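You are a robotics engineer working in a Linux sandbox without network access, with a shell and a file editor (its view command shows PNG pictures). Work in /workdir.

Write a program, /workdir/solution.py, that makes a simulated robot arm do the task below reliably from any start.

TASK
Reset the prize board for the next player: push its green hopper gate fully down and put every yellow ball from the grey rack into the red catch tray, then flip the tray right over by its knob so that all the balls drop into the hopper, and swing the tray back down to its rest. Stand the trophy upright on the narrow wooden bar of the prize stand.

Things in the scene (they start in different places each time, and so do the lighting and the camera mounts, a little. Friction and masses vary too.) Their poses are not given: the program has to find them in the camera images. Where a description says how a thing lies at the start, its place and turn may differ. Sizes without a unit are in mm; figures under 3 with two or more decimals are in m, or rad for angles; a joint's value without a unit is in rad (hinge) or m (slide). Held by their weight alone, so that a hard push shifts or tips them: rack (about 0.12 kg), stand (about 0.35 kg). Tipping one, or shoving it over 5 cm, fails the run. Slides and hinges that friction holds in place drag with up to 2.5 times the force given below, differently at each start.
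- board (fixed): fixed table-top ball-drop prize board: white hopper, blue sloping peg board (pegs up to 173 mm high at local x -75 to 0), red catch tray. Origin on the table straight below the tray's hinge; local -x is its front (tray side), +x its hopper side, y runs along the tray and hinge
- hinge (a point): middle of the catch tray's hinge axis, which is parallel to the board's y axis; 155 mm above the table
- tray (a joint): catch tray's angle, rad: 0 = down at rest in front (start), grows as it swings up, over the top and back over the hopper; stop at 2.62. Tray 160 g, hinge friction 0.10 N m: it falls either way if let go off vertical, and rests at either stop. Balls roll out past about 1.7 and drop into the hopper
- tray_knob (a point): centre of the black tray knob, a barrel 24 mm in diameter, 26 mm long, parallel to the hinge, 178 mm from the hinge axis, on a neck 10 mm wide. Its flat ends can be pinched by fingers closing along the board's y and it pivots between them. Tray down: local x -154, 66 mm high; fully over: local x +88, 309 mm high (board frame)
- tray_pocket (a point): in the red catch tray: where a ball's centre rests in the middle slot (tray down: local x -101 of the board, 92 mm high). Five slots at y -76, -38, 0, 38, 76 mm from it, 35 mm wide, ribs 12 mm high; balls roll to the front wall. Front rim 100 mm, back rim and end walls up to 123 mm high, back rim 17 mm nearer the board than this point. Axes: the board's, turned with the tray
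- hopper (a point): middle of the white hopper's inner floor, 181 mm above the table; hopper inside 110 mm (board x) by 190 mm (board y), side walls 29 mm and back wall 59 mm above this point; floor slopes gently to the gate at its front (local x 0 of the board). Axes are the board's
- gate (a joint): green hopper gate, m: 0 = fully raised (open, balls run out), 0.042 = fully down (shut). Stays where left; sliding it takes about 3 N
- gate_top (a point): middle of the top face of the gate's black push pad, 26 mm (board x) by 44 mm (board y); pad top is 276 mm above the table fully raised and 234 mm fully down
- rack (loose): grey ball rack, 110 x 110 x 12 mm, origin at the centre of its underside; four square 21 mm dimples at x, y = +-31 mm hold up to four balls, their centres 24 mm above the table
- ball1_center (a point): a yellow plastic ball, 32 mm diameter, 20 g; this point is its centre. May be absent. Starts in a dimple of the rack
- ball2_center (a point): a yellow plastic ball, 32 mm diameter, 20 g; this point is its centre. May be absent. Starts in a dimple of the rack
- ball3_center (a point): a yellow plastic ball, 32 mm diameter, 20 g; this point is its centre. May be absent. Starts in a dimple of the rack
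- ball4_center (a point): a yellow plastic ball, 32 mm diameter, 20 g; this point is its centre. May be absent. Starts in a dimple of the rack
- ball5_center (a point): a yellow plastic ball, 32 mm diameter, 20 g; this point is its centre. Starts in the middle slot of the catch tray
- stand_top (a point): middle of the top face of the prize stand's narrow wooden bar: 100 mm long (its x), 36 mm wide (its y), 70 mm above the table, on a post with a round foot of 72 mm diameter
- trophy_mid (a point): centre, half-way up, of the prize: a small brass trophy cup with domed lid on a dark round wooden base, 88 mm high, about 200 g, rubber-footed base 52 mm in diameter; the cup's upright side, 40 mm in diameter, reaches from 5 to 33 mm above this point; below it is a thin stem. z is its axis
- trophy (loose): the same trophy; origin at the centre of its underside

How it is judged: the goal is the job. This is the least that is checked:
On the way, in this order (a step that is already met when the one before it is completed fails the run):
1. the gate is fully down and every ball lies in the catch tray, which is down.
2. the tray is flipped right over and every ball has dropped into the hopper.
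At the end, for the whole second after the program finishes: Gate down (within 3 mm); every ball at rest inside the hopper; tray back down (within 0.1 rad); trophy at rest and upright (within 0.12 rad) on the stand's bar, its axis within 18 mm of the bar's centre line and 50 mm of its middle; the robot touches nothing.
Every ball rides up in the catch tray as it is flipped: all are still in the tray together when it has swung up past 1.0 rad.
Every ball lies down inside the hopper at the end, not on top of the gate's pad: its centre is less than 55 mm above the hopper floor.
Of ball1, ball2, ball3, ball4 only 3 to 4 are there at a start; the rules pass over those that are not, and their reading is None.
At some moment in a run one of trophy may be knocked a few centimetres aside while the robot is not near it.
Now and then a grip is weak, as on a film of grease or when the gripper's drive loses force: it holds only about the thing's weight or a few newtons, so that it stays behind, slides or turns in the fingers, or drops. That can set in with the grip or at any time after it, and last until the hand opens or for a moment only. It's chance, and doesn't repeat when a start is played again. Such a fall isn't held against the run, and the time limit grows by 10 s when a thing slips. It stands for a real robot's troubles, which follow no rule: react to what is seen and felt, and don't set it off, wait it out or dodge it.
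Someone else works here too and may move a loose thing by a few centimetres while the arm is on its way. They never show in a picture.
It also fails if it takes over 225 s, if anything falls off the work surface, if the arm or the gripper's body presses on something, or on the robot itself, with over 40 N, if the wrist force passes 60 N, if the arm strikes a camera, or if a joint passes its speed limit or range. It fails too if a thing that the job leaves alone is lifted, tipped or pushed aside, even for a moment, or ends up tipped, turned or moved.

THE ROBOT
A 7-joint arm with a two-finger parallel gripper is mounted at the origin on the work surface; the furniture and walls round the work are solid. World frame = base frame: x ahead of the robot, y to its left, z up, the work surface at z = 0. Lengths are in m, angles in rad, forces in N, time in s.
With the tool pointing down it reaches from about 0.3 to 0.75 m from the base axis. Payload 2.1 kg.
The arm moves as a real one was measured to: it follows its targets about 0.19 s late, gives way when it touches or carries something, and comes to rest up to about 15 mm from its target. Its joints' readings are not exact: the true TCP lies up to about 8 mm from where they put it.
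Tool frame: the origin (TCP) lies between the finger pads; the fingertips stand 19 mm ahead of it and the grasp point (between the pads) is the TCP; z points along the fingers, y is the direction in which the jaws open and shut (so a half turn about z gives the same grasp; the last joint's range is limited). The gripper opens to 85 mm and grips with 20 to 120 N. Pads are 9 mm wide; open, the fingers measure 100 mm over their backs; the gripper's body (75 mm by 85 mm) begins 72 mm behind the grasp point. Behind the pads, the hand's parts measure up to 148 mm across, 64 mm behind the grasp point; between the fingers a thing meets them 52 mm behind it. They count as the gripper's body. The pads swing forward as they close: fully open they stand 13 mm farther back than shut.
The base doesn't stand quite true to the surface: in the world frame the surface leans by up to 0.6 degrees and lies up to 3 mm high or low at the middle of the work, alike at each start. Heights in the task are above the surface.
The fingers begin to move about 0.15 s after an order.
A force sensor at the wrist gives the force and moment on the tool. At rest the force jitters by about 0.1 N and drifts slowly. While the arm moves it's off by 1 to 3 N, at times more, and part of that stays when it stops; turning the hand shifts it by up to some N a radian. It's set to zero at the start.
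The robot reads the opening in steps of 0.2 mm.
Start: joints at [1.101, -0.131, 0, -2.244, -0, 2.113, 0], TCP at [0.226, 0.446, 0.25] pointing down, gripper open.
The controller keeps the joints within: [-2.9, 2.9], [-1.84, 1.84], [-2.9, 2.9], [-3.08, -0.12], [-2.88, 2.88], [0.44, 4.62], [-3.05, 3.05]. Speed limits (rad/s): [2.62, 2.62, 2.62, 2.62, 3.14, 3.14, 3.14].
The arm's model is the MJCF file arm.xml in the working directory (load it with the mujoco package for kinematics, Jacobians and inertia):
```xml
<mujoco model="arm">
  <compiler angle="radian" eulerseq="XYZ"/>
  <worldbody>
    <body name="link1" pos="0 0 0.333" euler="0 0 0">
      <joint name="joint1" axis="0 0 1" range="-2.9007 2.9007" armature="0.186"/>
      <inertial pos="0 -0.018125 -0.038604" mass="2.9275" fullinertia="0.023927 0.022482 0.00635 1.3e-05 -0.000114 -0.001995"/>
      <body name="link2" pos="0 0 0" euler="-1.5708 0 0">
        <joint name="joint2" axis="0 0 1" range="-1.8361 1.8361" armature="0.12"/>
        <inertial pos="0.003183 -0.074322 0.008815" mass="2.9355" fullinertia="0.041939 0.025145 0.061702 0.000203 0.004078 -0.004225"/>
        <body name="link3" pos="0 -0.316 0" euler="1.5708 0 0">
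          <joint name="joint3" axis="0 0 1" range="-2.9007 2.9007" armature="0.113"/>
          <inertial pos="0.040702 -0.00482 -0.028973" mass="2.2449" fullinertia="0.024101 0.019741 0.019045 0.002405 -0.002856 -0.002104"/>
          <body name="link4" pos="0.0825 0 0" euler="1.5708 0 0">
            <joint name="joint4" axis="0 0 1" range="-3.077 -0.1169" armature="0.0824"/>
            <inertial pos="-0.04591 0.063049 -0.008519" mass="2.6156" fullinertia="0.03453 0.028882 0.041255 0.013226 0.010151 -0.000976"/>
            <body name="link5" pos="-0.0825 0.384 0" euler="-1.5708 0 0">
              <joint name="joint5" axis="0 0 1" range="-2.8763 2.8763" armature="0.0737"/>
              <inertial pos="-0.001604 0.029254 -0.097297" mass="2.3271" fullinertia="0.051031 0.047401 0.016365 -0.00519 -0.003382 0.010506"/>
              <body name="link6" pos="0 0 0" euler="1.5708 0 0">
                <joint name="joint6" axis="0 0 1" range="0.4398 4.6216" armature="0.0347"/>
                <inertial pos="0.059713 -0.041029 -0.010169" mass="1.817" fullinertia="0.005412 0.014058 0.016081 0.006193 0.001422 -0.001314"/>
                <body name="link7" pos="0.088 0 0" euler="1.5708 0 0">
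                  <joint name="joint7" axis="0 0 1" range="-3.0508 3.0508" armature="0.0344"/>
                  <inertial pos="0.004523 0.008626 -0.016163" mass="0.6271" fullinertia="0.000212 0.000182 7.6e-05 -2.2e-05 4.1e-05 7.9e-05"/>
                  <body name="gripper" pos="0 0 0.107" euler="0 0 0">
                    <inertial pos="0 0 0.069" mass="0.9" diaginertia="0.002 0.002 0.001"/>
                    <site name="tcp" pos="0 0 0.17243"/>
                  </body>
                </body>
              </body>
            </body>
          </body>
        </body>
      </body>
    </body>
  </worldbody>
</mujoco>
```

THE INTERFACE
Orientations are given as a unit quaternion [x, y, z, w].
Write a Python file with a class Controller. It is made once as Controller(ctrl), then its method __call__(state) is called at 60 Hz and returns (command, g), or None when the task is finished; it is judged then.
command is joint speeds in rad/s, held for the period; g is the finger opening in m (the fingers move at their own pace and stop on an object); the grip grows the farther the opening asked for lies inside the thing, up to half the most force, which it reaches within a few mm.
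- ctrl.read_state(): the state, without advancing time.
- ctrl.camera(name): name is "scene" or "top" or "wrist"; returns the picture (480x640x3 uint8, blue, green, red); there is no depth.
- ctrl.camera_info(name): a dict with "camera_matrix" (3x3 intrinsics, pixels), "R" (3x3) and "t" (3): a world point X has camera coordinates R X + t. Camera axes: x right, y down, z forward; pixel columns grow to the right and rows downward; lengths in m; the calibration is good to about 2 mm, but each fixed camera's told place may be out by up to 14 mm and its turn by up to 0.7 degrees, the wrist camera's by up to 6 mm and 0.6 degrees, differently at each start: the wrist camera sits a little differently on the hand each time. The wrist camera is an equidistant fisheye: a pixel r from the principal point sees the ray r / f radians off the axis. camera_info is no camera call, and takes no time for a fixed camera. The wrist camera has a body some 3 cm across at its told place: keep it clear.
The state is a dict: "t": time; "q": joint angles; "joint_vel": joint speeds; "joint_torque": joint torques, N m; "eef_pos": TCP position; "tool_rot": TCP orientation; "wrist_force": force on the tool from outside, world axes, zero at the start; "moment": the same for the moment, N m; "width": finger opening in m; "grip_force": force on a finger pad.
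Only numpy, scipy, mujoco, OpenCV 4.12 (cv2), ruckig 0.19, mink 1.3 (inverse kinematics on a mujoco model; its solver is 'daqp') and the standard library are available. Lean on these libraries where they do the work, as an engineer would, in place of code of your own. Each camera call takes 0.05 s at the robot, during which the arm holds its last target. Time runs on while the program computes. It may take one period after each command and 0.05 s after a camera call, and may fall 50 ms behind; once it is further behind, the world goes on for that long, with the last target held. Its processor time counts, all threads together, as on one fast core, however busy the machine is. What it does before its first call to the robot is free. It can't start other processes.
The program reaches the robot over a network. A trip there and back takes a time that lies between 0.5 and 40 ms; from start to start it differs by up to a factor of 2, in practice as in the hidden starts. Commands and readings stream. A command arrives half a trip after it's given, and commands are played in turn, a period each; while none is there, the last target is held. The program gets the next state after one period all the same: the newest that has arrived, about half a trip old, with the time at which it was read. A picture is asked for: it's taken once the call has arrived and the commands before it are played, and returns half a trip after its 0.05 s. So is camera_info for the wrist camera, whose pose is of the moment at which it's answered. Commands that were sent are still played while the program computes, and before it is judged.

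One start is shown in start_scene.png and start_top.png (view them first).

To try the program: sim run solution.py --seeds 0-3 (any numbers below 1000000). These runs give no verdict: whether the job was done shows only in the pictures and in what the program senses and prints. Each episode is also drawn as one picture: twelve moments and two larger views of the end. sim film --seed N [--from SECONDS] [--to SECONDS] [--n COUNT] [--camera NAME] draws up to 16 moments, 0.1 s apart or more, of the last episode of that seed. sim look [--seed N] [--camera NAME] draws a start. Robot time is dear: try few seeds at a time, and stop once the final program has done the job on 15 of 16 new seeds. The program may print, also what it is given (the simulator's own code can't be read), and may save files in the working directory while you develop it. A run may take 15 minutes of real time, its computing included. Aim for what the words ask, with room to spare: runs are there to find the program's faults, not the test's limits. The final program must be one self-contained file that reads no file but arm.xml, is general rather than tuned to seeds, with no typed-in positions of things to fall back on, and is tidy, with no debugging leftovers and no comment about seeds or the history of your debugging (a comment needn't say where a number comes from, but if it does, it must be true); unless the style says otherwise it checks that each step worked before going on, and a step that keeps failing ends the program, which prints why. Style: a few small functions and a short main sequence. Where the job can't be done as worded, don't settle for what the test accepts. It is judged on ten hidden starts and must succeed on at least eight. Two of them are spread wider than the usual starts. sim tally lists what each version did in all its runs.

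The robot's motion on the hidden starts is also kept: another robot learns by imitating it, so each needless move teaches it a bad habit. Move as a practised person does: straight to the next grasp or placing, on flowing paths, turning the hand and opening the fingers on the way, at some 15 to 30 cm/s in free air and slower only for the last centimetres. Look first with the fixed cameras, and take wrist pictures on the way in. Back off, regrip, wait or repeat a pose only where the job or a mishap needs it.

```bash
cd /workdir; ls -la; sim --help; nproc; python -V
```

View /workdir/start_scene.png

View /workdir/start_top.png

```text
total 728
drwxr-xr-x  3 agent agent   4096 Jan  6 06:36 .
drwxr-xr-x 23 root  root    4096 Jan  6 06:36 ..
-rw-r--r--  1 agent agent   2520 Jan  1  1970 arm.xml
drwxr-xr-x  2 agent agent   4096 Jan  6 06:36 pics
-rw-r--r--  1 agent agent 312482 Jan  1  1970 start_scene.png
-rw-r--r--  1 agent agent 412438 Jan  1  1970 start_top.png
usage: sim [-h] {run,look,film,tally} ...

positional arguments:
  {run,look,film,tally}

options:
  -h, --help            show this help message and exit
4
Python 3.13.15
```

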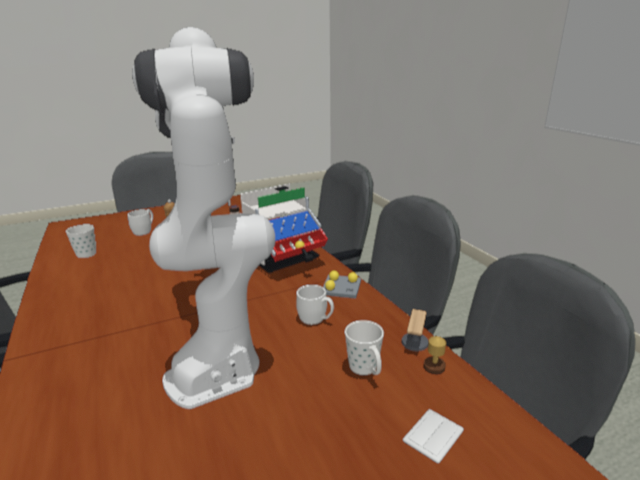

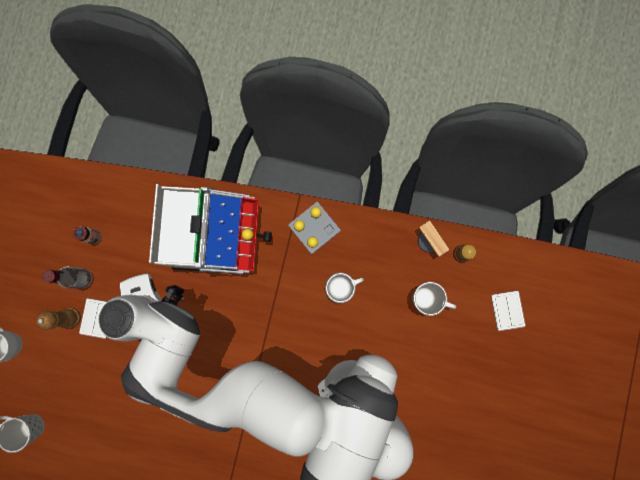

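```bash
cd /workdir; for c in run look film tally; do sim $c --help; done; ls pics; sim look --seed 1; sim look --seed 1 --camera wrist; python -c "import matplotlib; print('mpl')"; pip list 2>/dev/null
```

```text
usage: sim run [-h] [--seeds SEEDS] [--film] program

positional arguments:
  program

options:
  -h, --help     show this help message and exit
  --seeds SEEDS
  --film
usage: sim look [-h] [--seed SEED] [--camera CAMERA]

options:
  -h, --help       show this help message and exit
  --seed SEED
  --camera CAMERA
usage: sim film [-h] [--seed SEED] [--from START] [--to STOP] [--n N]
                [--camera CAMERA]

options:
  -h, --help       show this help message and exit
  --seed SEED
  --from START
  --to STOP
  --n N
  --camera CAMERA
usage: sim tally [-h] [program]

positional arguments:
  program

options:
  -h, --help  show this help message and exit
picture: /workdir/pics/look_1.png
picture: /workdir/pics/look_2.png
Traceback (most recent call last):
  File "<string>", line 1, in <module>
    import matplotlib; print('mpl')
    ^^^^^^^^^^^^^^^^^
ModuleNotFoundError: No module named 'matplotlib'
```

View /workdir/pics/look_1.png

View /workdir/pics/look_2.png

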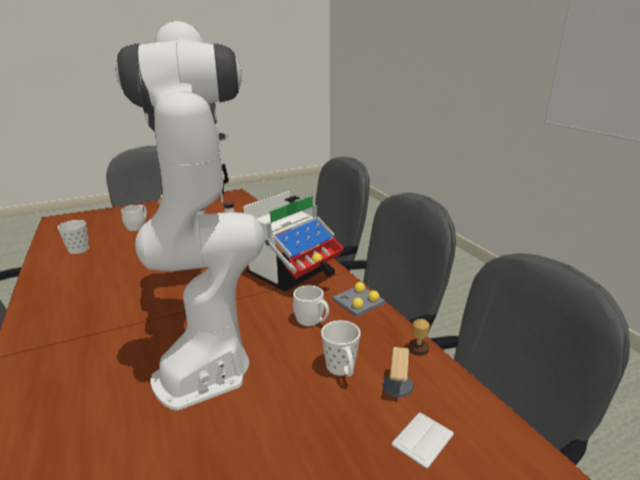

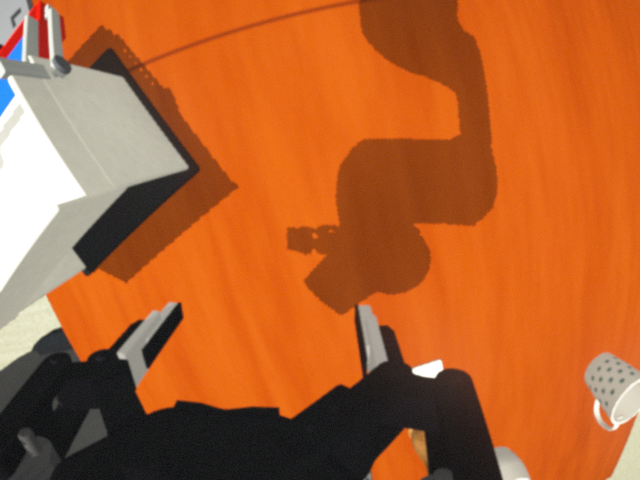

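```bash
cd /workdir; mkdir -p d; cat > grab.py <<'E'
import numpy as np, cv2, pickle, time, os
class Controller:
    def __init__(s, ctrl):
        s.c=ctrl
    def __call__(s, st):
        d={'st':st}
        for n in ('top','scene','wrist'):
            d[n]=s.c.camera(n); d[n+'_i']=s.c.camera_info(n)
        k=len([f for f in os.listdir('d') if f.startswith('g')])
        pickle.dump(d,open('d/g%d_%d.pkl'%(k,time.time_ns()%1000000),'wb'))
        np.set_printoptions(precision=4,suppress=True)
        if k==0: print(st)
        for n in ('top','scene','wrist'):
            i=d[n+'_i']; print(n,-np.array(i['R']).T@i['t'])
            if k==0: print(i)
        return None
E
sim run grab.py --seeds 0-11; ls d pics
```

```text
seed 0: ran (1.47 s)
  peaks (forces smoothed over 0.04 s; joint_speed as a share of its limit): {'wrist_N': 0.05, 'joint_speed': 0.0}
  printed:
    top [0.2661 0.0853 1.5754]
    scene [-0.3573 -0.8274  0.725 ]
    wrist [0.1677 0.3843 0.4021]
seed 1: ran (1.47 s)
  peaks (forces smoothed over 0.04 s; joint_speed as a share of its limit): {'wrist_N': 0.05, 'joint_speed': 0.0}
  printed:
    {'t': 0.0, 'q': array([ 1.101 , -0.131 ,  0.    , -2.2445,  0.    ,  2.1127, -0.    ]), 'joint_vel': array([-0.0031, -0.0004,  0.0041,  0.0028,  0.0019,  0.0032,  0.0015]), 'joint_torque': array([  0.1235, -26.26  ,   0.1115,  23.2969,   0.7312,   2.4187,
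             0.0557]), 'eef_pos': array([0.2262, 0.4456, 0.2499]), 'tool_rot': array([ 0.8523,  0.5231, -0.0003,  0.0002]), 'wrist_force': array([0., 0., 0.]), 'moment': array([ 0.0052, -0.012 ,  0.0035]), 'grip_force': 0.0, 'width': 0.085337}
    top [0.256  0.0776 1.5646]
    {'camera_matrix': array([[536.336 ,   0.    , 317.5878],
           [  0.    , 536.336 , 240.7299],
           [  0.    ,   0.    ,   1.    ]]), 'R': array([[-0.019 , -0.9998,  0.0028],
           [-0.9962,  0.0187, -0.0855],
           [ 0.0854, -0.0044, -0.9963]]), 't': array([0.0781, 0.3873, 1.5373])}
    scene [-0.3376 -0.8067  0.7201]
    {'camera_matrix': array([[438.4135,   0.    , 330.5095],
           [  0.    , 438.4135, 242.918 ],
           [  0.    ,   0.    ,   1.    ]]), 'R': array([[ 0.7558, -0.6548,  0.002 ],
           [-0.2775, -0.3231, -0.9048],
           [ 0.5931,  0.6833, -0.4259]]), 't': array([-0.2746,  0.2971,  1.0581])}
    wrist [0.1677 0.3843 0.4021]
    {'camera_matrix': array([[371.6483,   0.    , 324.9637],
           [  0.    , 371.6483, 238.4387],
           [  0.    ,   0.    ,   1.    ]]), 'R': array([[-0.8919,  0.4522, -0.0004],
           [ 0.4336,  0.8553,  0.2837],
           [ 0.1287,  0.2529, -0.9589]]), 't': array([-0.0241, -0.5155,  0.2668])}
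seed 2: ran (1.46 s)
  peaks (forces smoothed over 0.04 s; joint_speed as a share of its limit): {'wrist_N': 0.05, 'joint_speed': 0.0}
  printed:
    top [0.2491 0.0664 1.6024]
    scene [-0.3645 -0.8213  0.7256]
    wrist [0.1677 0.3843 0.4021]
seed 3: ran (1.46 s)
  peaks (forces smoothed over 0.04 s; joint_speed as a share of its limit): {'wrist_N': 0.05, 'joint_speed': 0.0}
  printed:
    top [0.2634 0.0664 1.5957]
    scene [-0.3524 -0.8078  0.7305]
    wrist [0.1677 0.3843 0.4021]
seed 4: ran (1.47 s)
  peaks (forces smoothed over 0.04 s; joint_speed as a share of its limit): {'wrist_N': 0.05, 'joint_speed': 0.0}
  printed:
    top [0.2599 0.0746 1.5577]
    scene [-0.3468 -0.7993  0.7488]
    wrist [0.1677 0.3843 0.4021]
seed 5: ran (1.46 s)
  peaks (forces smoothed over 0.04 s; joint_speed as a share of its limit): {'wrist_N': 0.05, 'joint_speed': 0.0}
  printed:
    top [0.2366 0.0734 1.5899]
    scene [-0.3465 -0.7947  0.7229]
    wrist [0.1677 0.3843 0.4021]
seed 6: ran (1.46 s)
  peaks (forces smoothed over 0.04 s; joint_speed as a share of its limit): {'wrist_N': 0.05, 'joint_speed': 0.0}
  printed:
    top [0.2408 0.0567 1.5967]
    scene [-0.3378 -0.7927  0.7492]
    wrist [0.1677 0.3843 0.4021]
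seed 7: ran (1.47 s)
  peaks (forces smoothed over 0.04 s; joint_speed as a share of its limit): {'wrist_N': 0.05, 'joint_speed': 0.0}
  printed:
    top [0.2553 0.0823 1.5633]
    scene [-0.3733 -0.8142  0.7168]
    wrist [0.1677 0.3843 0.4021]
seed 8: ran (1.46 s)
  peaks (forces smoothed over 0.04 s; joint_speed as a share of its limit): {'wrist_N': 0.05, 'joint_speed': 0.0}
  printed:
    top [0.2353 0.0761 1.5896]
    scene [-0.3676 -0.8031  0.7397]
    wrist [0.1677 0.3843 0.4021]
seed 9: ran (1.46 s)
  peaks (forces smoothed over 0.04 s; joint_speed as a share of its limit): {'wrist_N': 0.05, 'joint_speed': 0.0}
  printed:
    top [0.2393 0.0731 1.5923]
    scene [-0.3656 -0.7909  0.7216]
    wrist [0.1677 0.3843 0.4021]
seed 10: ran (1.47 s)
  peaks (forces smoothed over 0.04 s; joint_speed as a share of its limit): {'wrist_N': 0.05, 'joint_speed': 0.0}
  printed:
    top [0.2498 0.065  1.5966]
    scene [-0.3705 -0.7991  0.7216]
    wrist [0.1677 0.3843 0.4021]
seed 11: ran (1.47 s)
  peaks (forces smoothed over 0.04 s; joint_speed as a share of its limit): {'wrist_N': 0.05, 'joint_speed': 0.0}
  printed:
    top [0.2333 0.0717 1.5657]
    scene [-0.3715 -0.8015  0.7397]
    wrist [0.1677 0.3843 0.4021]
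12 run
d:
g0_927936.pkl
g10_957314.pkl
g11_296049.pkl
g1_420736.pkl
g2_366732.pkl
g3_305157.pkl
g4_531138.pkl
g5_650452.pkl
g6_873765.pkl
g7_489044.pkl
g8_272267.pkl
g9_168710.pkl

pics:
look_1.png
look_2.png
```

```bash
cd /workdir; cat > m.py <<'E'
import pickle,glob,cv2,numpy as np
D=[pickle.load(open(f,'rb')) for f in sorted(glob.glob('d/g*'),key=lambda f:int(f[3:].split('_')[0]))]
T=[cv2.resize(d['top'][130:350,90:570],None,fx=1.35,fy=1.35,interpolation=cv2.INTER_CUBIC) for d in D]
cv2.imwrite('pics/a.png',np.vstack([np.hstack(T[i:i+3]) for i in range(0,12,3)]))
T=[cv2.resize(d['scene'][160:420,200:500],None,fx=1.5,fy=1.5,interpolation=cv2.INTER_CUBIC) for d in D]
cv2.imwrite('pics/b.png',np.vstack([np.hstack(T[i:i+4]) for i in range(0,12,4)]))
T=[d['wrist'] for d in D]
cv2.imwrite('pics/c.png',cv2.resize(np.vstack([np.hstack(T[i:i+4]) for i in range(0,12,4)]),None,fx=.7,fy=.7))
E
python m.py
```

View /workdir/pics/a.png

View /workdir/pics/b.png

View /workdir/pics/c.png

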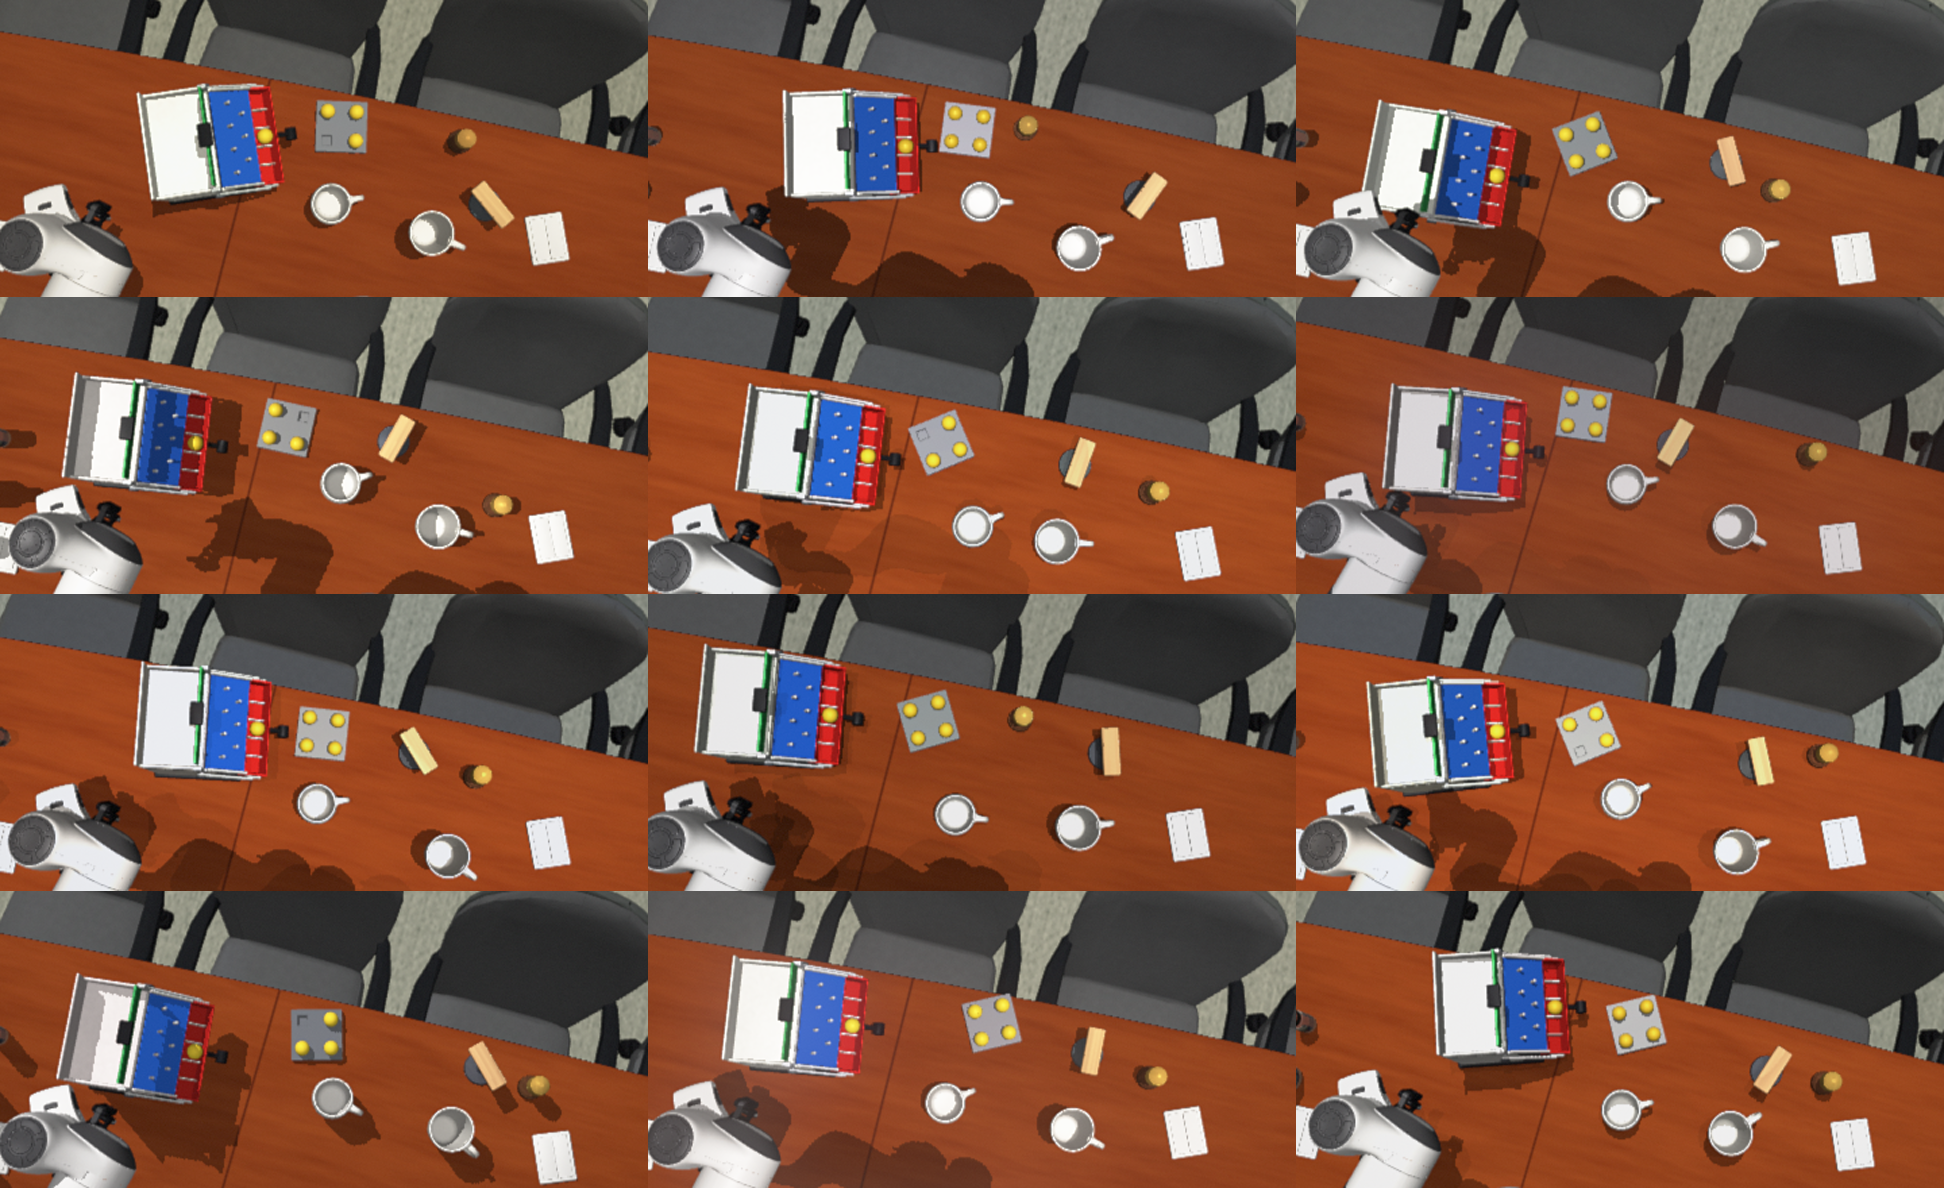

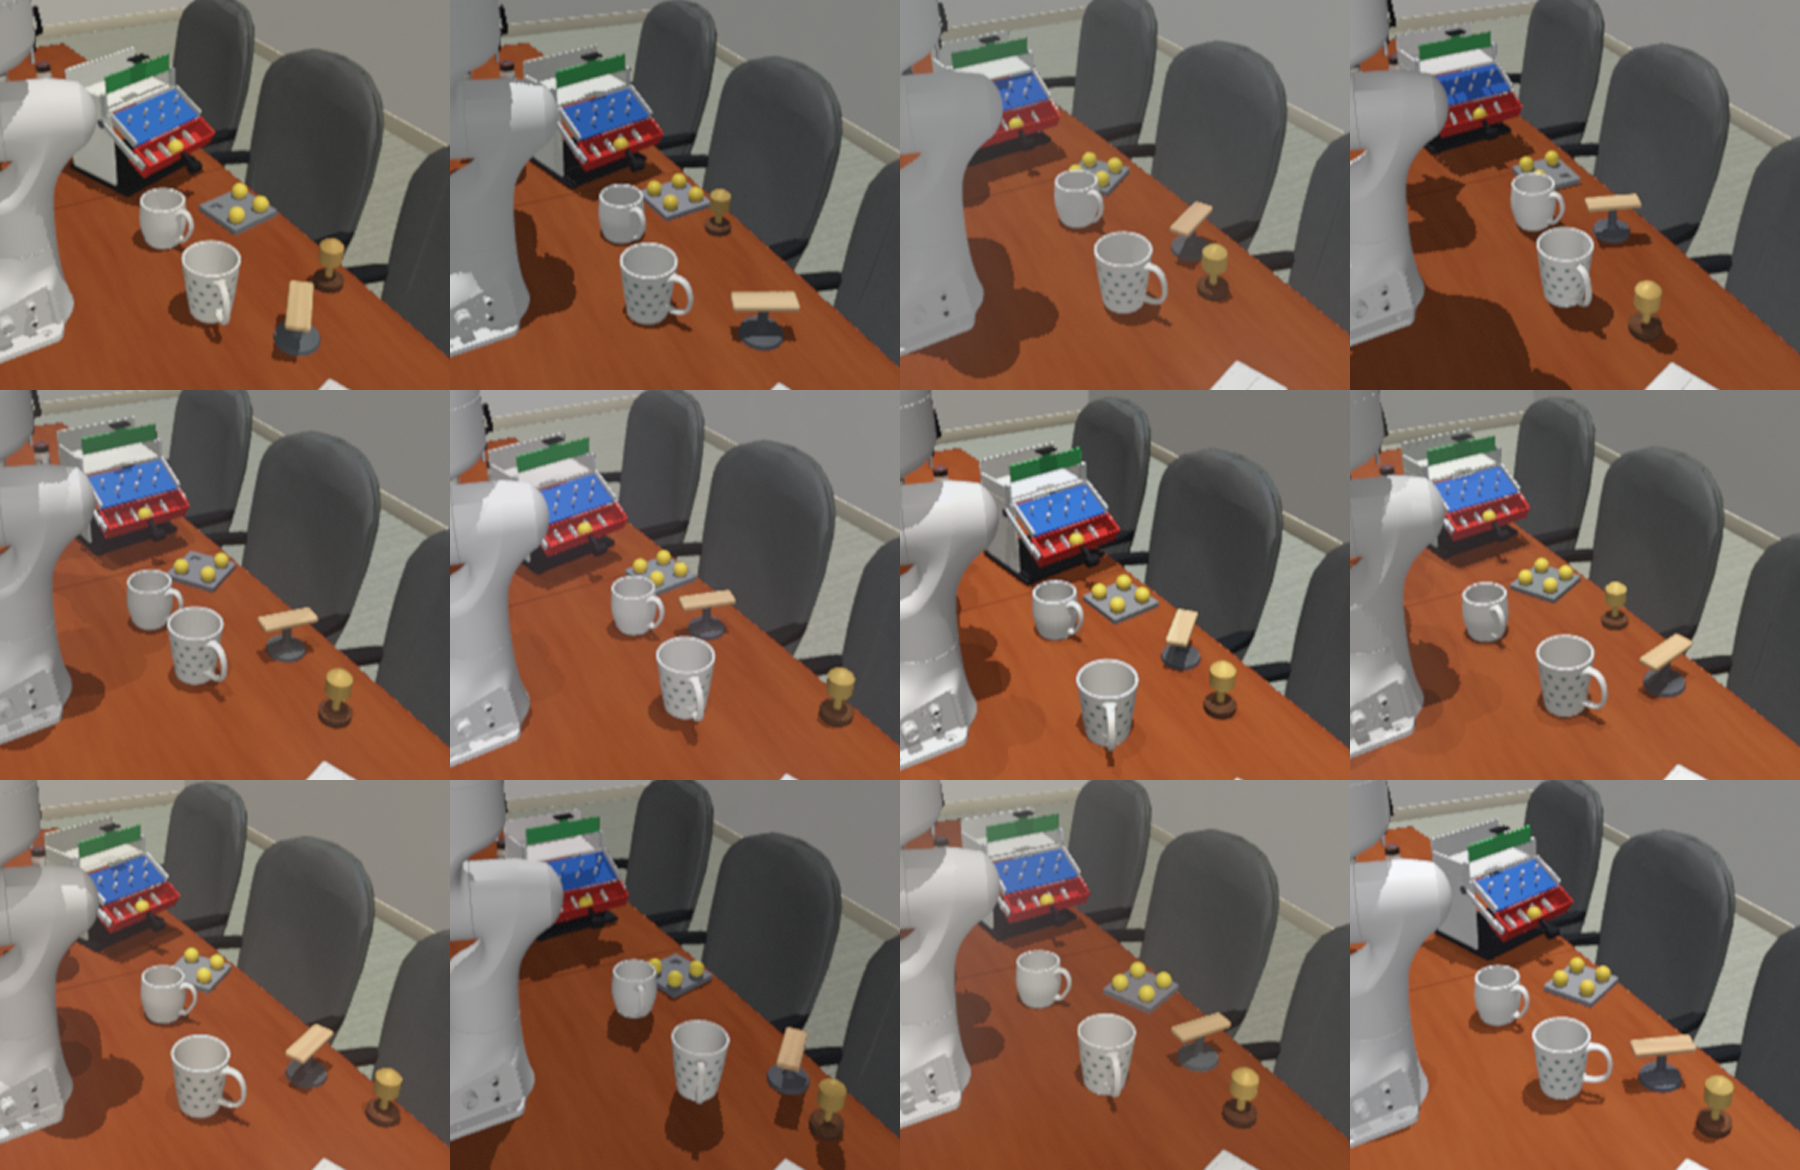

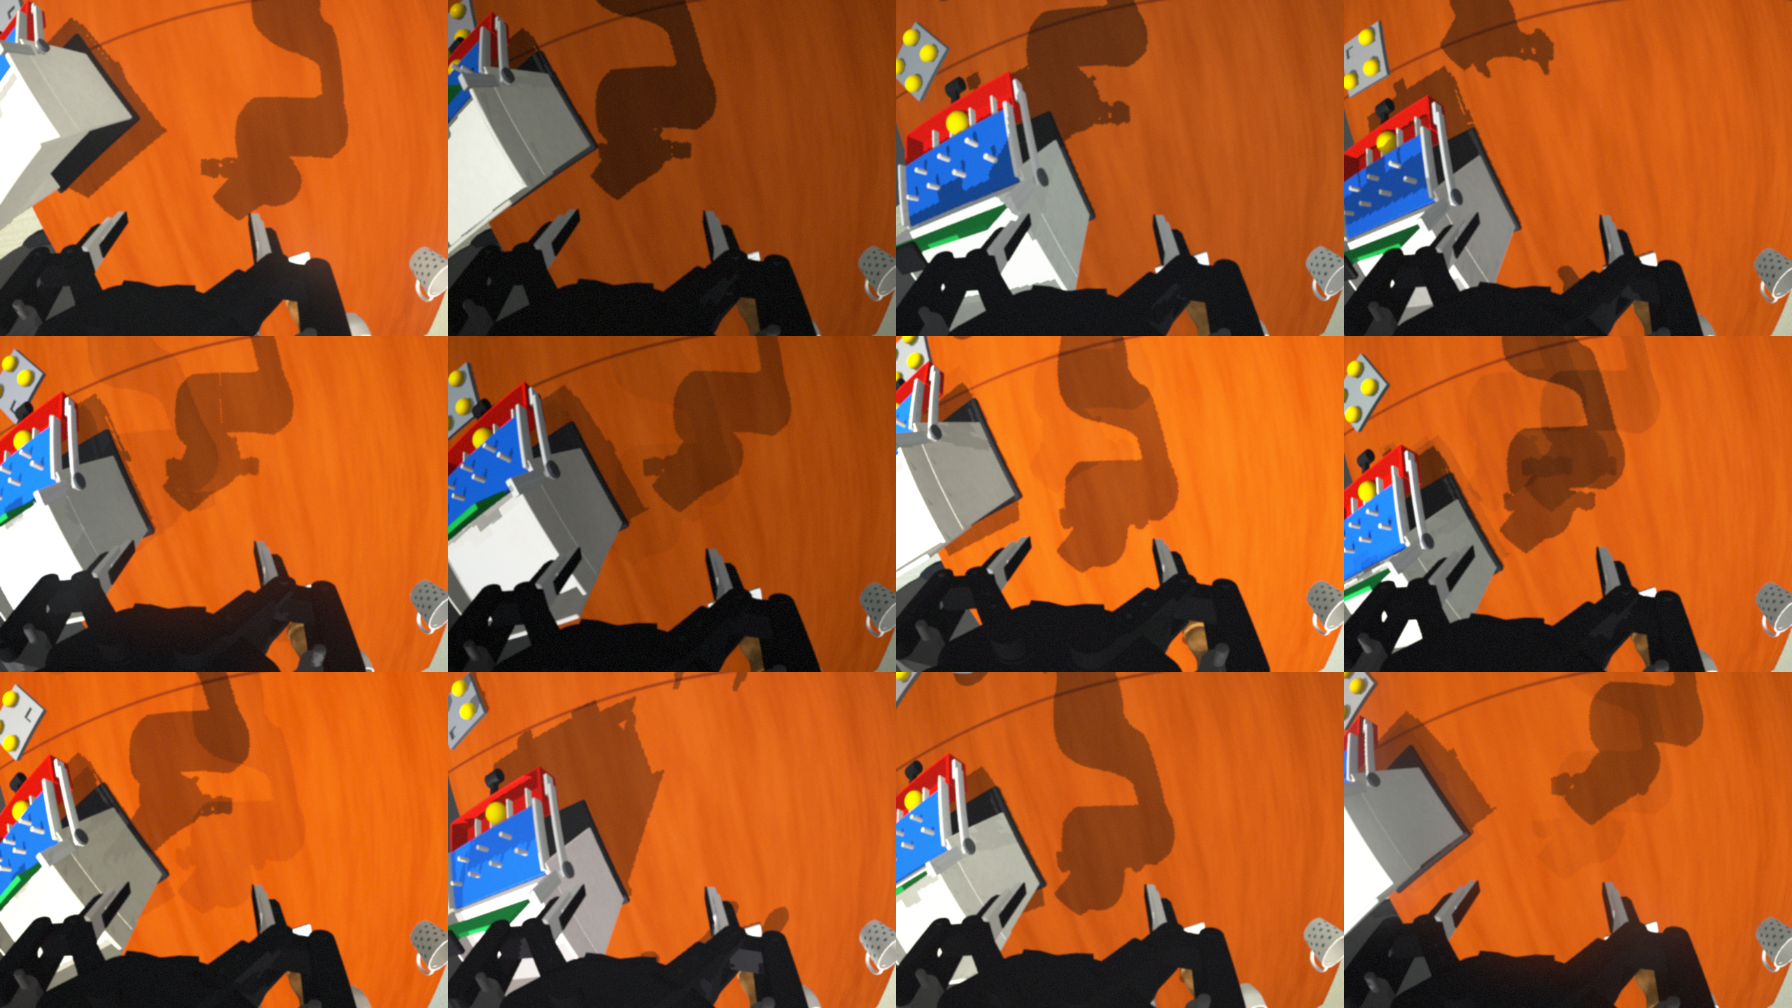

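```bash
cd /workdir; cat > m2.py <<'E'
import pickle,glob,cv2,numpy as np
D=[pickle.load(open(f,'rb')) for f in sorted(glob.glob('d/g*'),key=lambda f:int(f[3:].split('_')[0]))]
cv2.imwrite('pics/a.png',np.vstack([cv2.resize(D[i]['top'][170:330,130:510],None,fx=4,fy=4,interpolation=cv2.INTER_CUBIC) for i in (3,5)]))
from scipy.spatial.transform import Rotation as Ro
np.set_printoptions(precision=4,suppress=True)
for d in D:
    i=d['wrist_i'];st=d['st'];R=Ro.from_quat(st['tool_rot']).as_matrix()
    print(R.T@(-i['R'].T@i['t']-st['eef_pos']), Ro.from_matrix(R.T@i['R'].T).as_rotvec(), i['camera_matrix'][[0,0,1],[0,2,2]],st['width'])
cv2.imwrite('pics/b.png',np.vstack([cv2.resize(D[i]['wrist'][280:400,90:430],None,fx=4,fy=4,interpolation=cv2.INTER_CUBIC) for i in (1,2,3)]))
E
python m2.py
```

View /workdir/pics/a.png

View /workdir/pics/b.png

```text
[-0.0812 -0.0245 -0.1521] [-0.2267  0.2261 -1.5595] [371.6483 324.9637 238.4387] 0.085337
[-0.0812 -0.0245 -0.1521] [-0.2267  0.2261 -1.5595] [371.6483 324.9637 238.4387] 0.085337
[-0.0812 -0.0245 -0.1521] [-0.2267  0.2261 -1.5595] [371.6483 324.9637 238.4387] 0.085337
[-0.0812 -0.0244 -0.1521] [-0.2266  0.2261 -1.5595] [371.6483 324.9637 238.4387] 0.085337
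[-0.0813 -0.0245 -0.1521] [-0.2267  0.2261 -1.5595] [371.6483 324.9637 238.4387] 0.085337
[-0.0812 -0.0245 -0.1521] [-0.2266  0.2261 -1.5595] [371.6483 324.9637 238.4387] 0.085337
[-0.0812 -0.0245 -0.1521] [-0.2267  0.2261 -1.5595] [371.6483 324.9637 238.4387] 0.085337
[-0.0812 -0.0245 -0.1521] [-0.2267  0.2261 -1.5595] [371.6483 324.9637 238.4387] 0.085337
[-0.0812 -0.0245 -0.1521] [-0.2266  0.2261 -1.5595] [371.6483 324.9637 238.4387] 0.085337
[-0.0812 -0.0245 -0.1521] [-0.2267  0.2261 -1.5595] [371.6483 324.9637 238.4387] 0.085337
[-0.0812 -0.0245 -0.1521] [-0.2267  0.2261 -1.5595] [371.6483 324.9637 238.4387] 0.085337
[-0.0812 -0.0244 -0.1521] [-0.2266  0.2261 -1.5595] [371.6483 324.9637 238.4387] 0.085337
```

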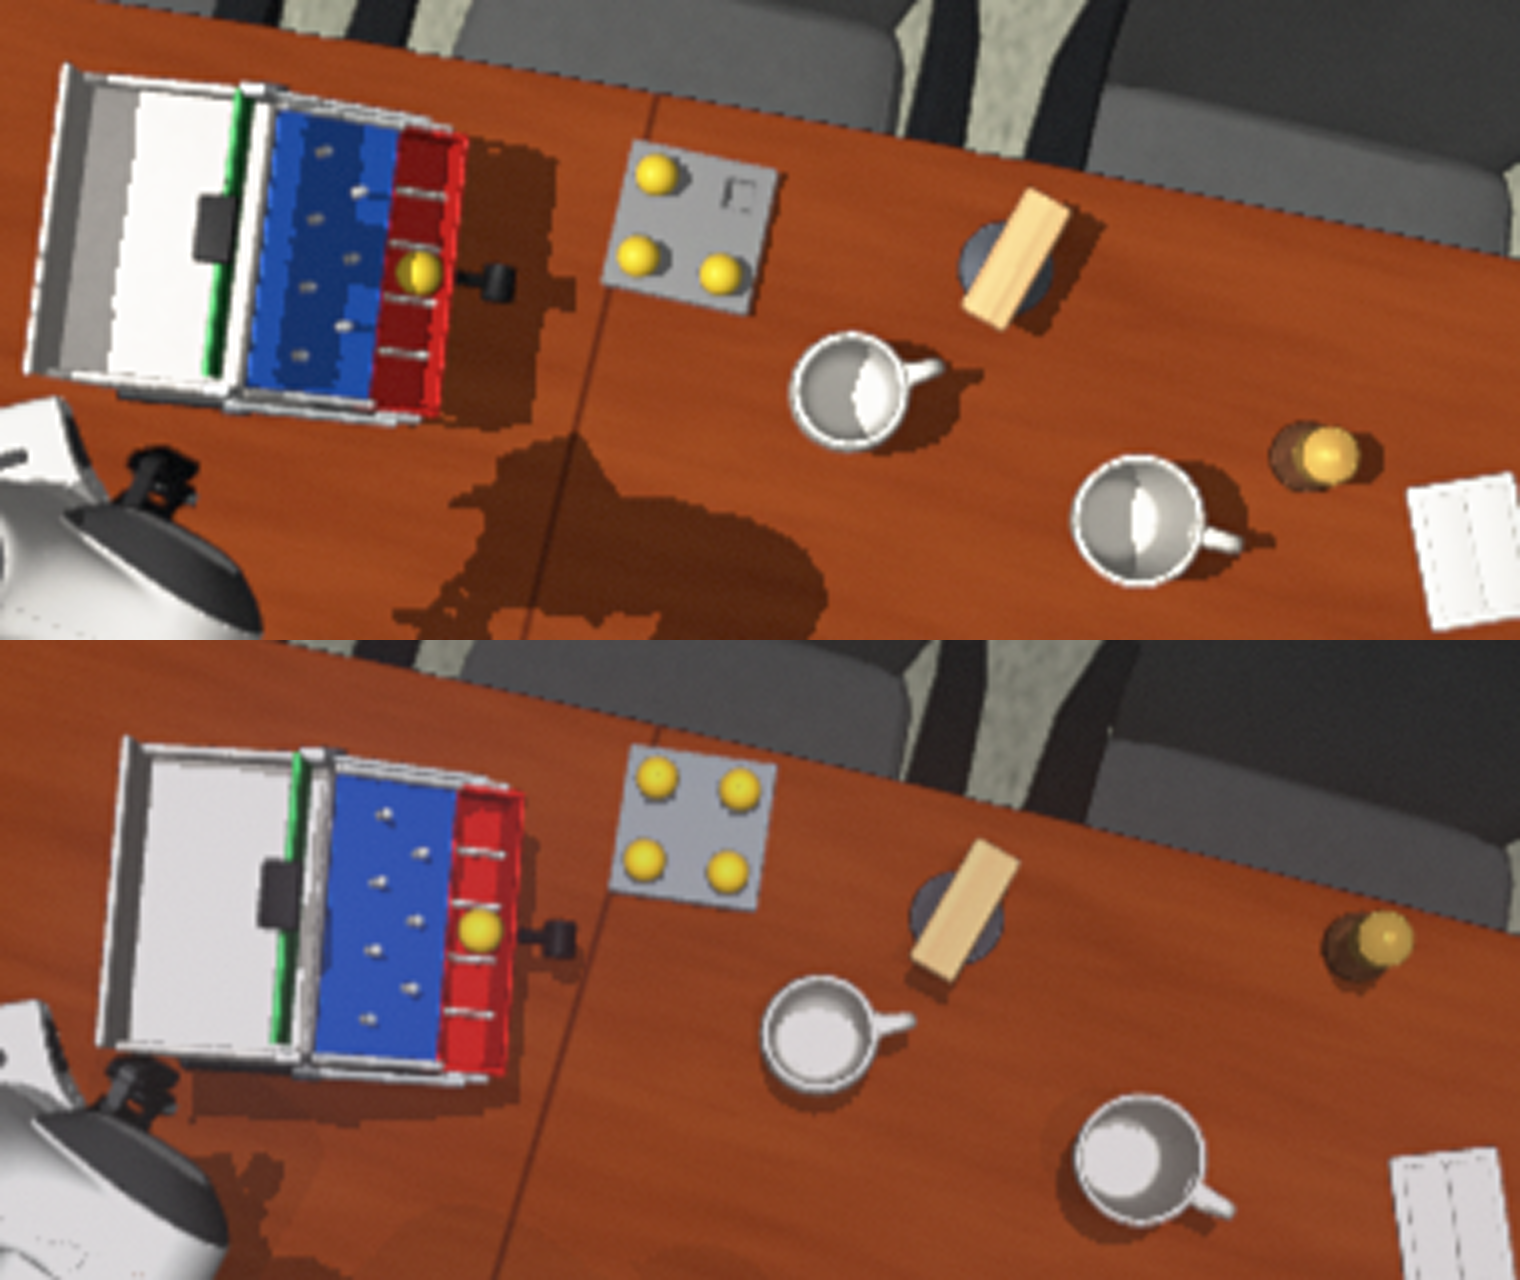

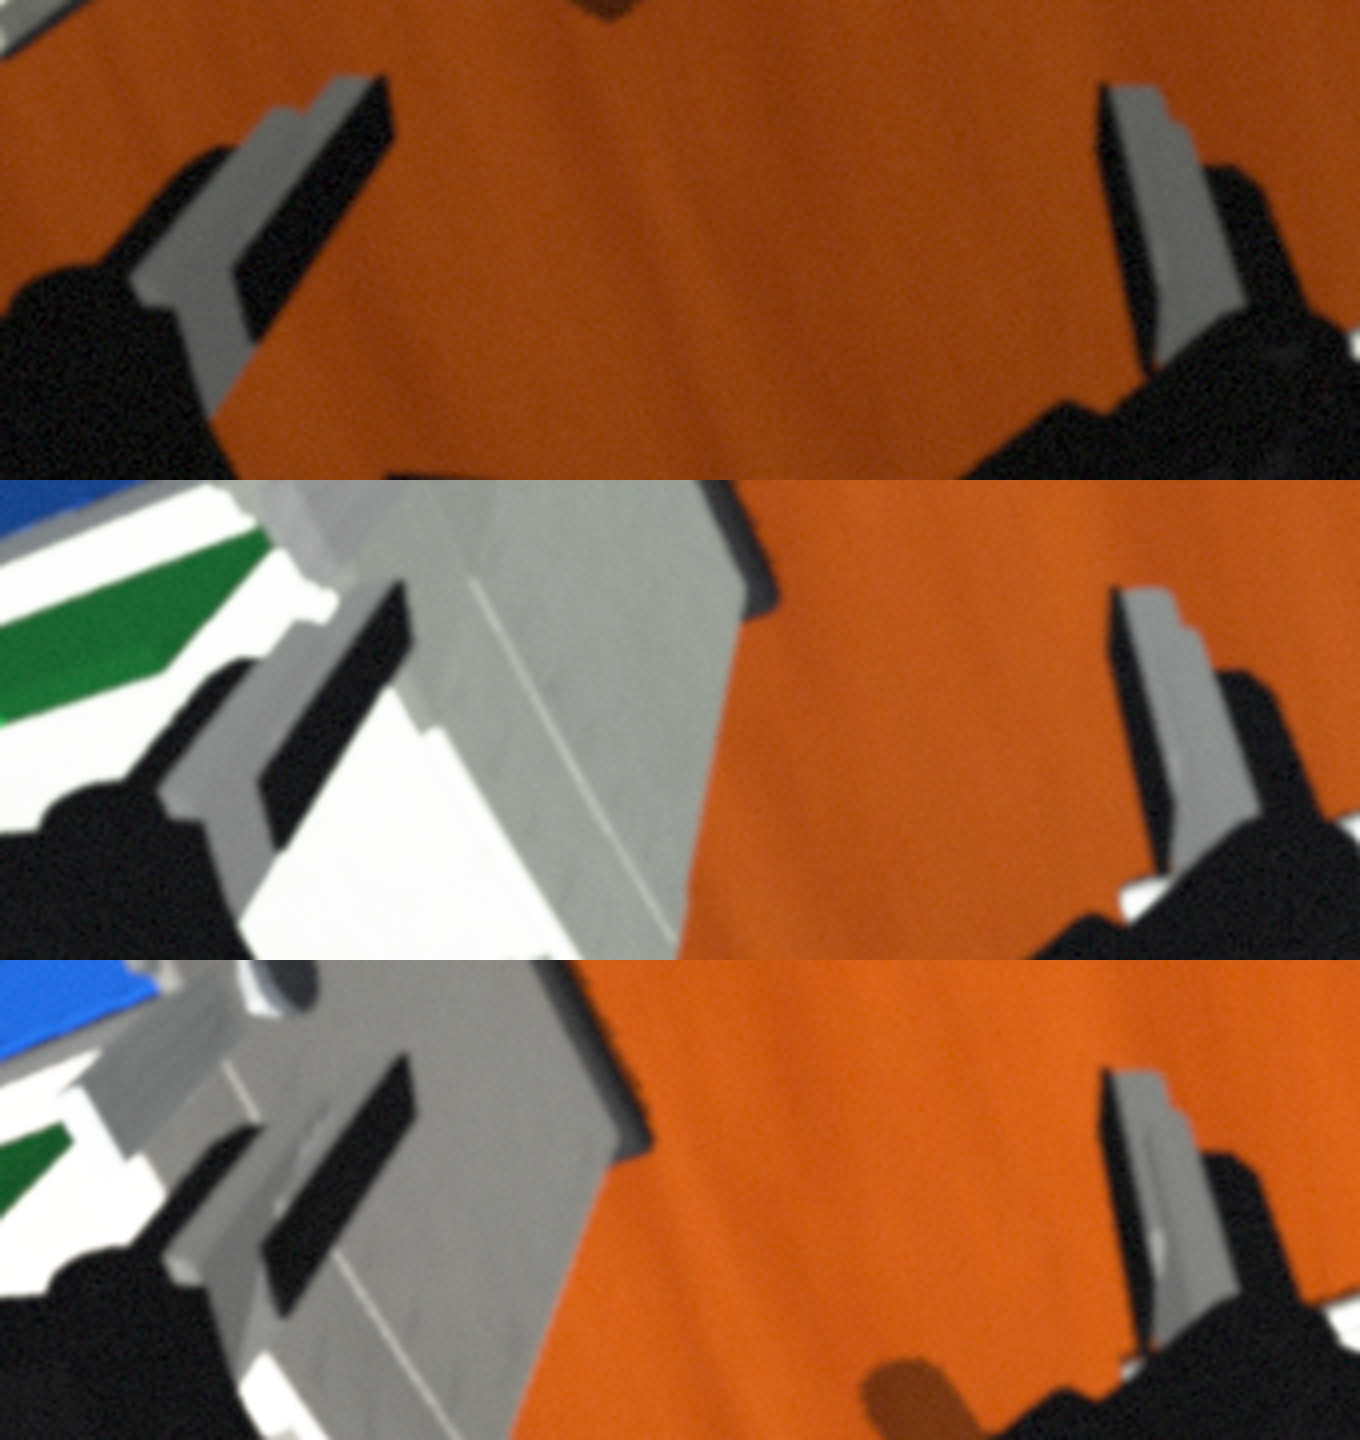

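```bash
cd /workdir; cat > survey.py <<'E'
import numpy as np, cv2, pickle, time, os, mujoco, mink, ruckig
from scipy.spatial.transform import Rotation as Ro
DT=1/60
def down(yaw): return Ro.from_euler('xz',[np.pi,yaw]).as_matrix()
def onplane(i,uv,z):
    K=i['camera_matrix'];R=i['R'];c=-R.T@i['t'];d=R.T@np.linalg.solve(K,[*uv,1]);return c+d*(z-c[2])/d[2]
class Controller:
    def __init__(s, ctrl):
        s.c=ctrl; s.m=mujoco.MjModel.from_xml_path('arm.xml'); s.cf=mink.Configuration(s.m)
        s.task=mink.FrameTask('tcp','site',1,.5); s.post=mink.PostureTask(s.m,[0,0,.02,0,0,0,0])
        s.gen=None; s.log=[]; s.pics=[]; s.g=.085
    def tick(s,p):
        s.task.set_target(mink.SE3.from_rotation_and_translation(mink.SO3.from_matrix(down(p[3])),p[:3]))
        v=mink.solve_ik(s.cf,[s.task,s.post],DT,'daqp',1e-6); s.cf.integrate_inplace(v,DT)
        s.log.append(dict(s.st,qc=s.cf.q.copy(),p=p.copy()))
        yield v,s.g
    def move(s,p,v=.3,wait=.8,pic=()):
        p=np.array(p,float);d=p-s.p;L=max(np.linalg.norm(d[:3]),abs(d[3])*.2)
        i=ruckig.InputParameter(1);i.target_position=[L];i.max_velocity=[v];i.max_acceleration=[1.];i.max_jerk=[6.];T=ruckig.Trajectory(1);ruckig.Ruckig(1).calculate(i,T)
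        n=int((T.duration+wait)*60)
        for k in range(n):
            if k in pic: s.snap('mv')
            yield from s.tick(s.p+d*T.at_time(min(k*DT,T.duration))[0][0]/L)
        s.p=p
    def snap(s,tag,n='wrist'):
        a=s.c.read_state();im=s.c.camera(n);b=s.c.read_state();i=s.c.camera_info(n);c=s.c.read_state()
        s.pics.append(dict(tag=tag,n=n,im=im,i=i,a=a,b=b,c=c,k=len(s.log)));return im,i
    def main(s):
        s.cf.update(s.st['q']); s.post.set_target(s.st['q']); s.p=np.array([*s.st['eef_pos'],1.101])
        im,i=s.snap('top','top'); s.snap('start'); s.snap('scene','scene')
        h=cv2.cvtColor(im,cv2.COLOR_BGR2HSV)
        v,u=np.nonzero(cv2.inRange(h,(100,140,60),(125,255,255)));b=onplane(i,(np.median(u),np.median(v)),.135)
        m=cv2.inRange(h,(16,90,90),(35,255,255));m[:170]=0;m[:,:150]=0
        n,l,S,C=cv2.connectedComponentsWithStats(m)
        P=[onplane(i,C[k],.05) for k in range(1,n) if S[k,4]>50];P.sort(key=lambda p:-p[1]);print(b,np.round(P,3))
        Y=np.pi/2
        yield from s.move([*s.p[:2],.36,1.3],wait=0)
        for dx,dy,z in((-.05,.06,.38),(0,.04,.33),(0,-.06,.30),(0,-.06,.2),(0,-.12,.15)):
            yield from s.move([b[0]+dx,b[1]+dy,z,Y],pic=(25,));s.snap('board')
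        s.g=.05
        yield from s.move([*s.p[:2],.2,Y],wait=0)
        r=np.mean(P[1:-2],0)
        for z in(.2,.1):
            yield from s.move([r[0],r[1],z,Y],pic=(25,));s.snap('rack')
        s.g=.0
        yield from s.move([*s.p[:2],.22,Y],wait=0)
        for p in P[-2:]:
            yield from s.move([p[0],p[1],.24,Y],pic=(40,));s.snap('obj');s.g=.07
            yield from s.move([p[0],p[1],.16,Y]);s.snap('obj')
        pickle.dump((s.log,s.pics),open('d/s%d.pkl'%int(b[0]*1e4),'wb'));print(int(b[0]*1e4))
    def __call__(s, st):
        s.st=st
        if s.gen is None: s.gen=s.main()
        return next(s.gen,None)
E
sim run survey.py --seeds 0-3
```

```text
seed 0: ran (23.38 s)
  peaks (forces smoothed over 0.04 s; joint_speed as a share of its limit): {'wrist_N': 1.68, 'joint_speed': 0.29}
  printed:
    [0.38411996 0.35675925 0.135     ] [[ 0.377  0.303  0.05 ]
     [ 0.464  0.158  0.05 ]
     [ 0.407  0.136  0.05 ]
     [ 0.486  0.101  0.05 ]
     [ 0.43   0.079  0.05 ]
     [ 0.407 -0.193  0.05 ]
     [ 0.347 -0.292  0.05 ]]
    3841
seed 1: ran (23.79 s, 0.08 s of it while the program computed)
  peaks (forces smoothed over 0.04 s; joint_speed as a share of its limit): {'wrist_N': 1.66, 'joint_speed': 0.33}
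  printed:
    [0.40477962 0.21699022 0.135     ] [[ 0.417  0.16   0.05 ]
     [ 0.468  0.028  0.05 ]
     [ 0.404 -0.03   0.05 ]
     [ 0.464 -0.034  0.05 ]
     [ 0.404 -0.263  0.05 ]
     [ 0.265 -0.312  0.05 ]]
    4047
seed 2: ran (23.72 s)
  peaks (forces smoothed over 0.04 s; joint_speed as a share of its limit): {'wrist_N': 1.65, 'joint_speed': 0.29}; upsets: ['trophy was moved 19 mm at 21.3 s']
  printed:
    [0.43756684 0.36387222 0.135     ] [[ 0.435  0.31   0.05 ]
     [ 0.442  0.15   0.05 ]
     [ 0.502  0.135  0.05 ]
     [ 0.427  0.091  0.05 ]
     [ 0.432 -0.125  0.05 ]
     [ 0.282 -0.342  0.05 ]]
    4375
seed 3: ran (23.52 s, 0.08 s of it while the program computed)
  peaks (forces smoothed over 0.04 s; joint_speed as a share of its limit): {'wrist_N': 1.62, 'joint_speed': 0.32}; upsets: ['trophy was moved 25 mm at 8.5 s']
  printed:
    [0.41233114 0.220466   0.135     ] [[ 0.416  0.164  0.05 ]
     [ 0.426  0.066  0.05 ]
     [ 0.486  0.057  0.05 ]
     [ 0.418  0.005  0.05 ]
     [ 0.478 -0.003  0.05 ]
     [ 0.458 -0.099  0.05 ]
     [ 0.304 -0.349  0.05 ]]
    4123
seed 0 drawn, picture: /workdir/pics/film_16_0.png
seed 1 drawn, picture: /workdir/pics/film_16_1.png
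seed 2 drawn, picture: /workdir/pics/film_16_2.png
seed 3 drawn, picture: /workdir/pics/film_16_3.png
4 run
```

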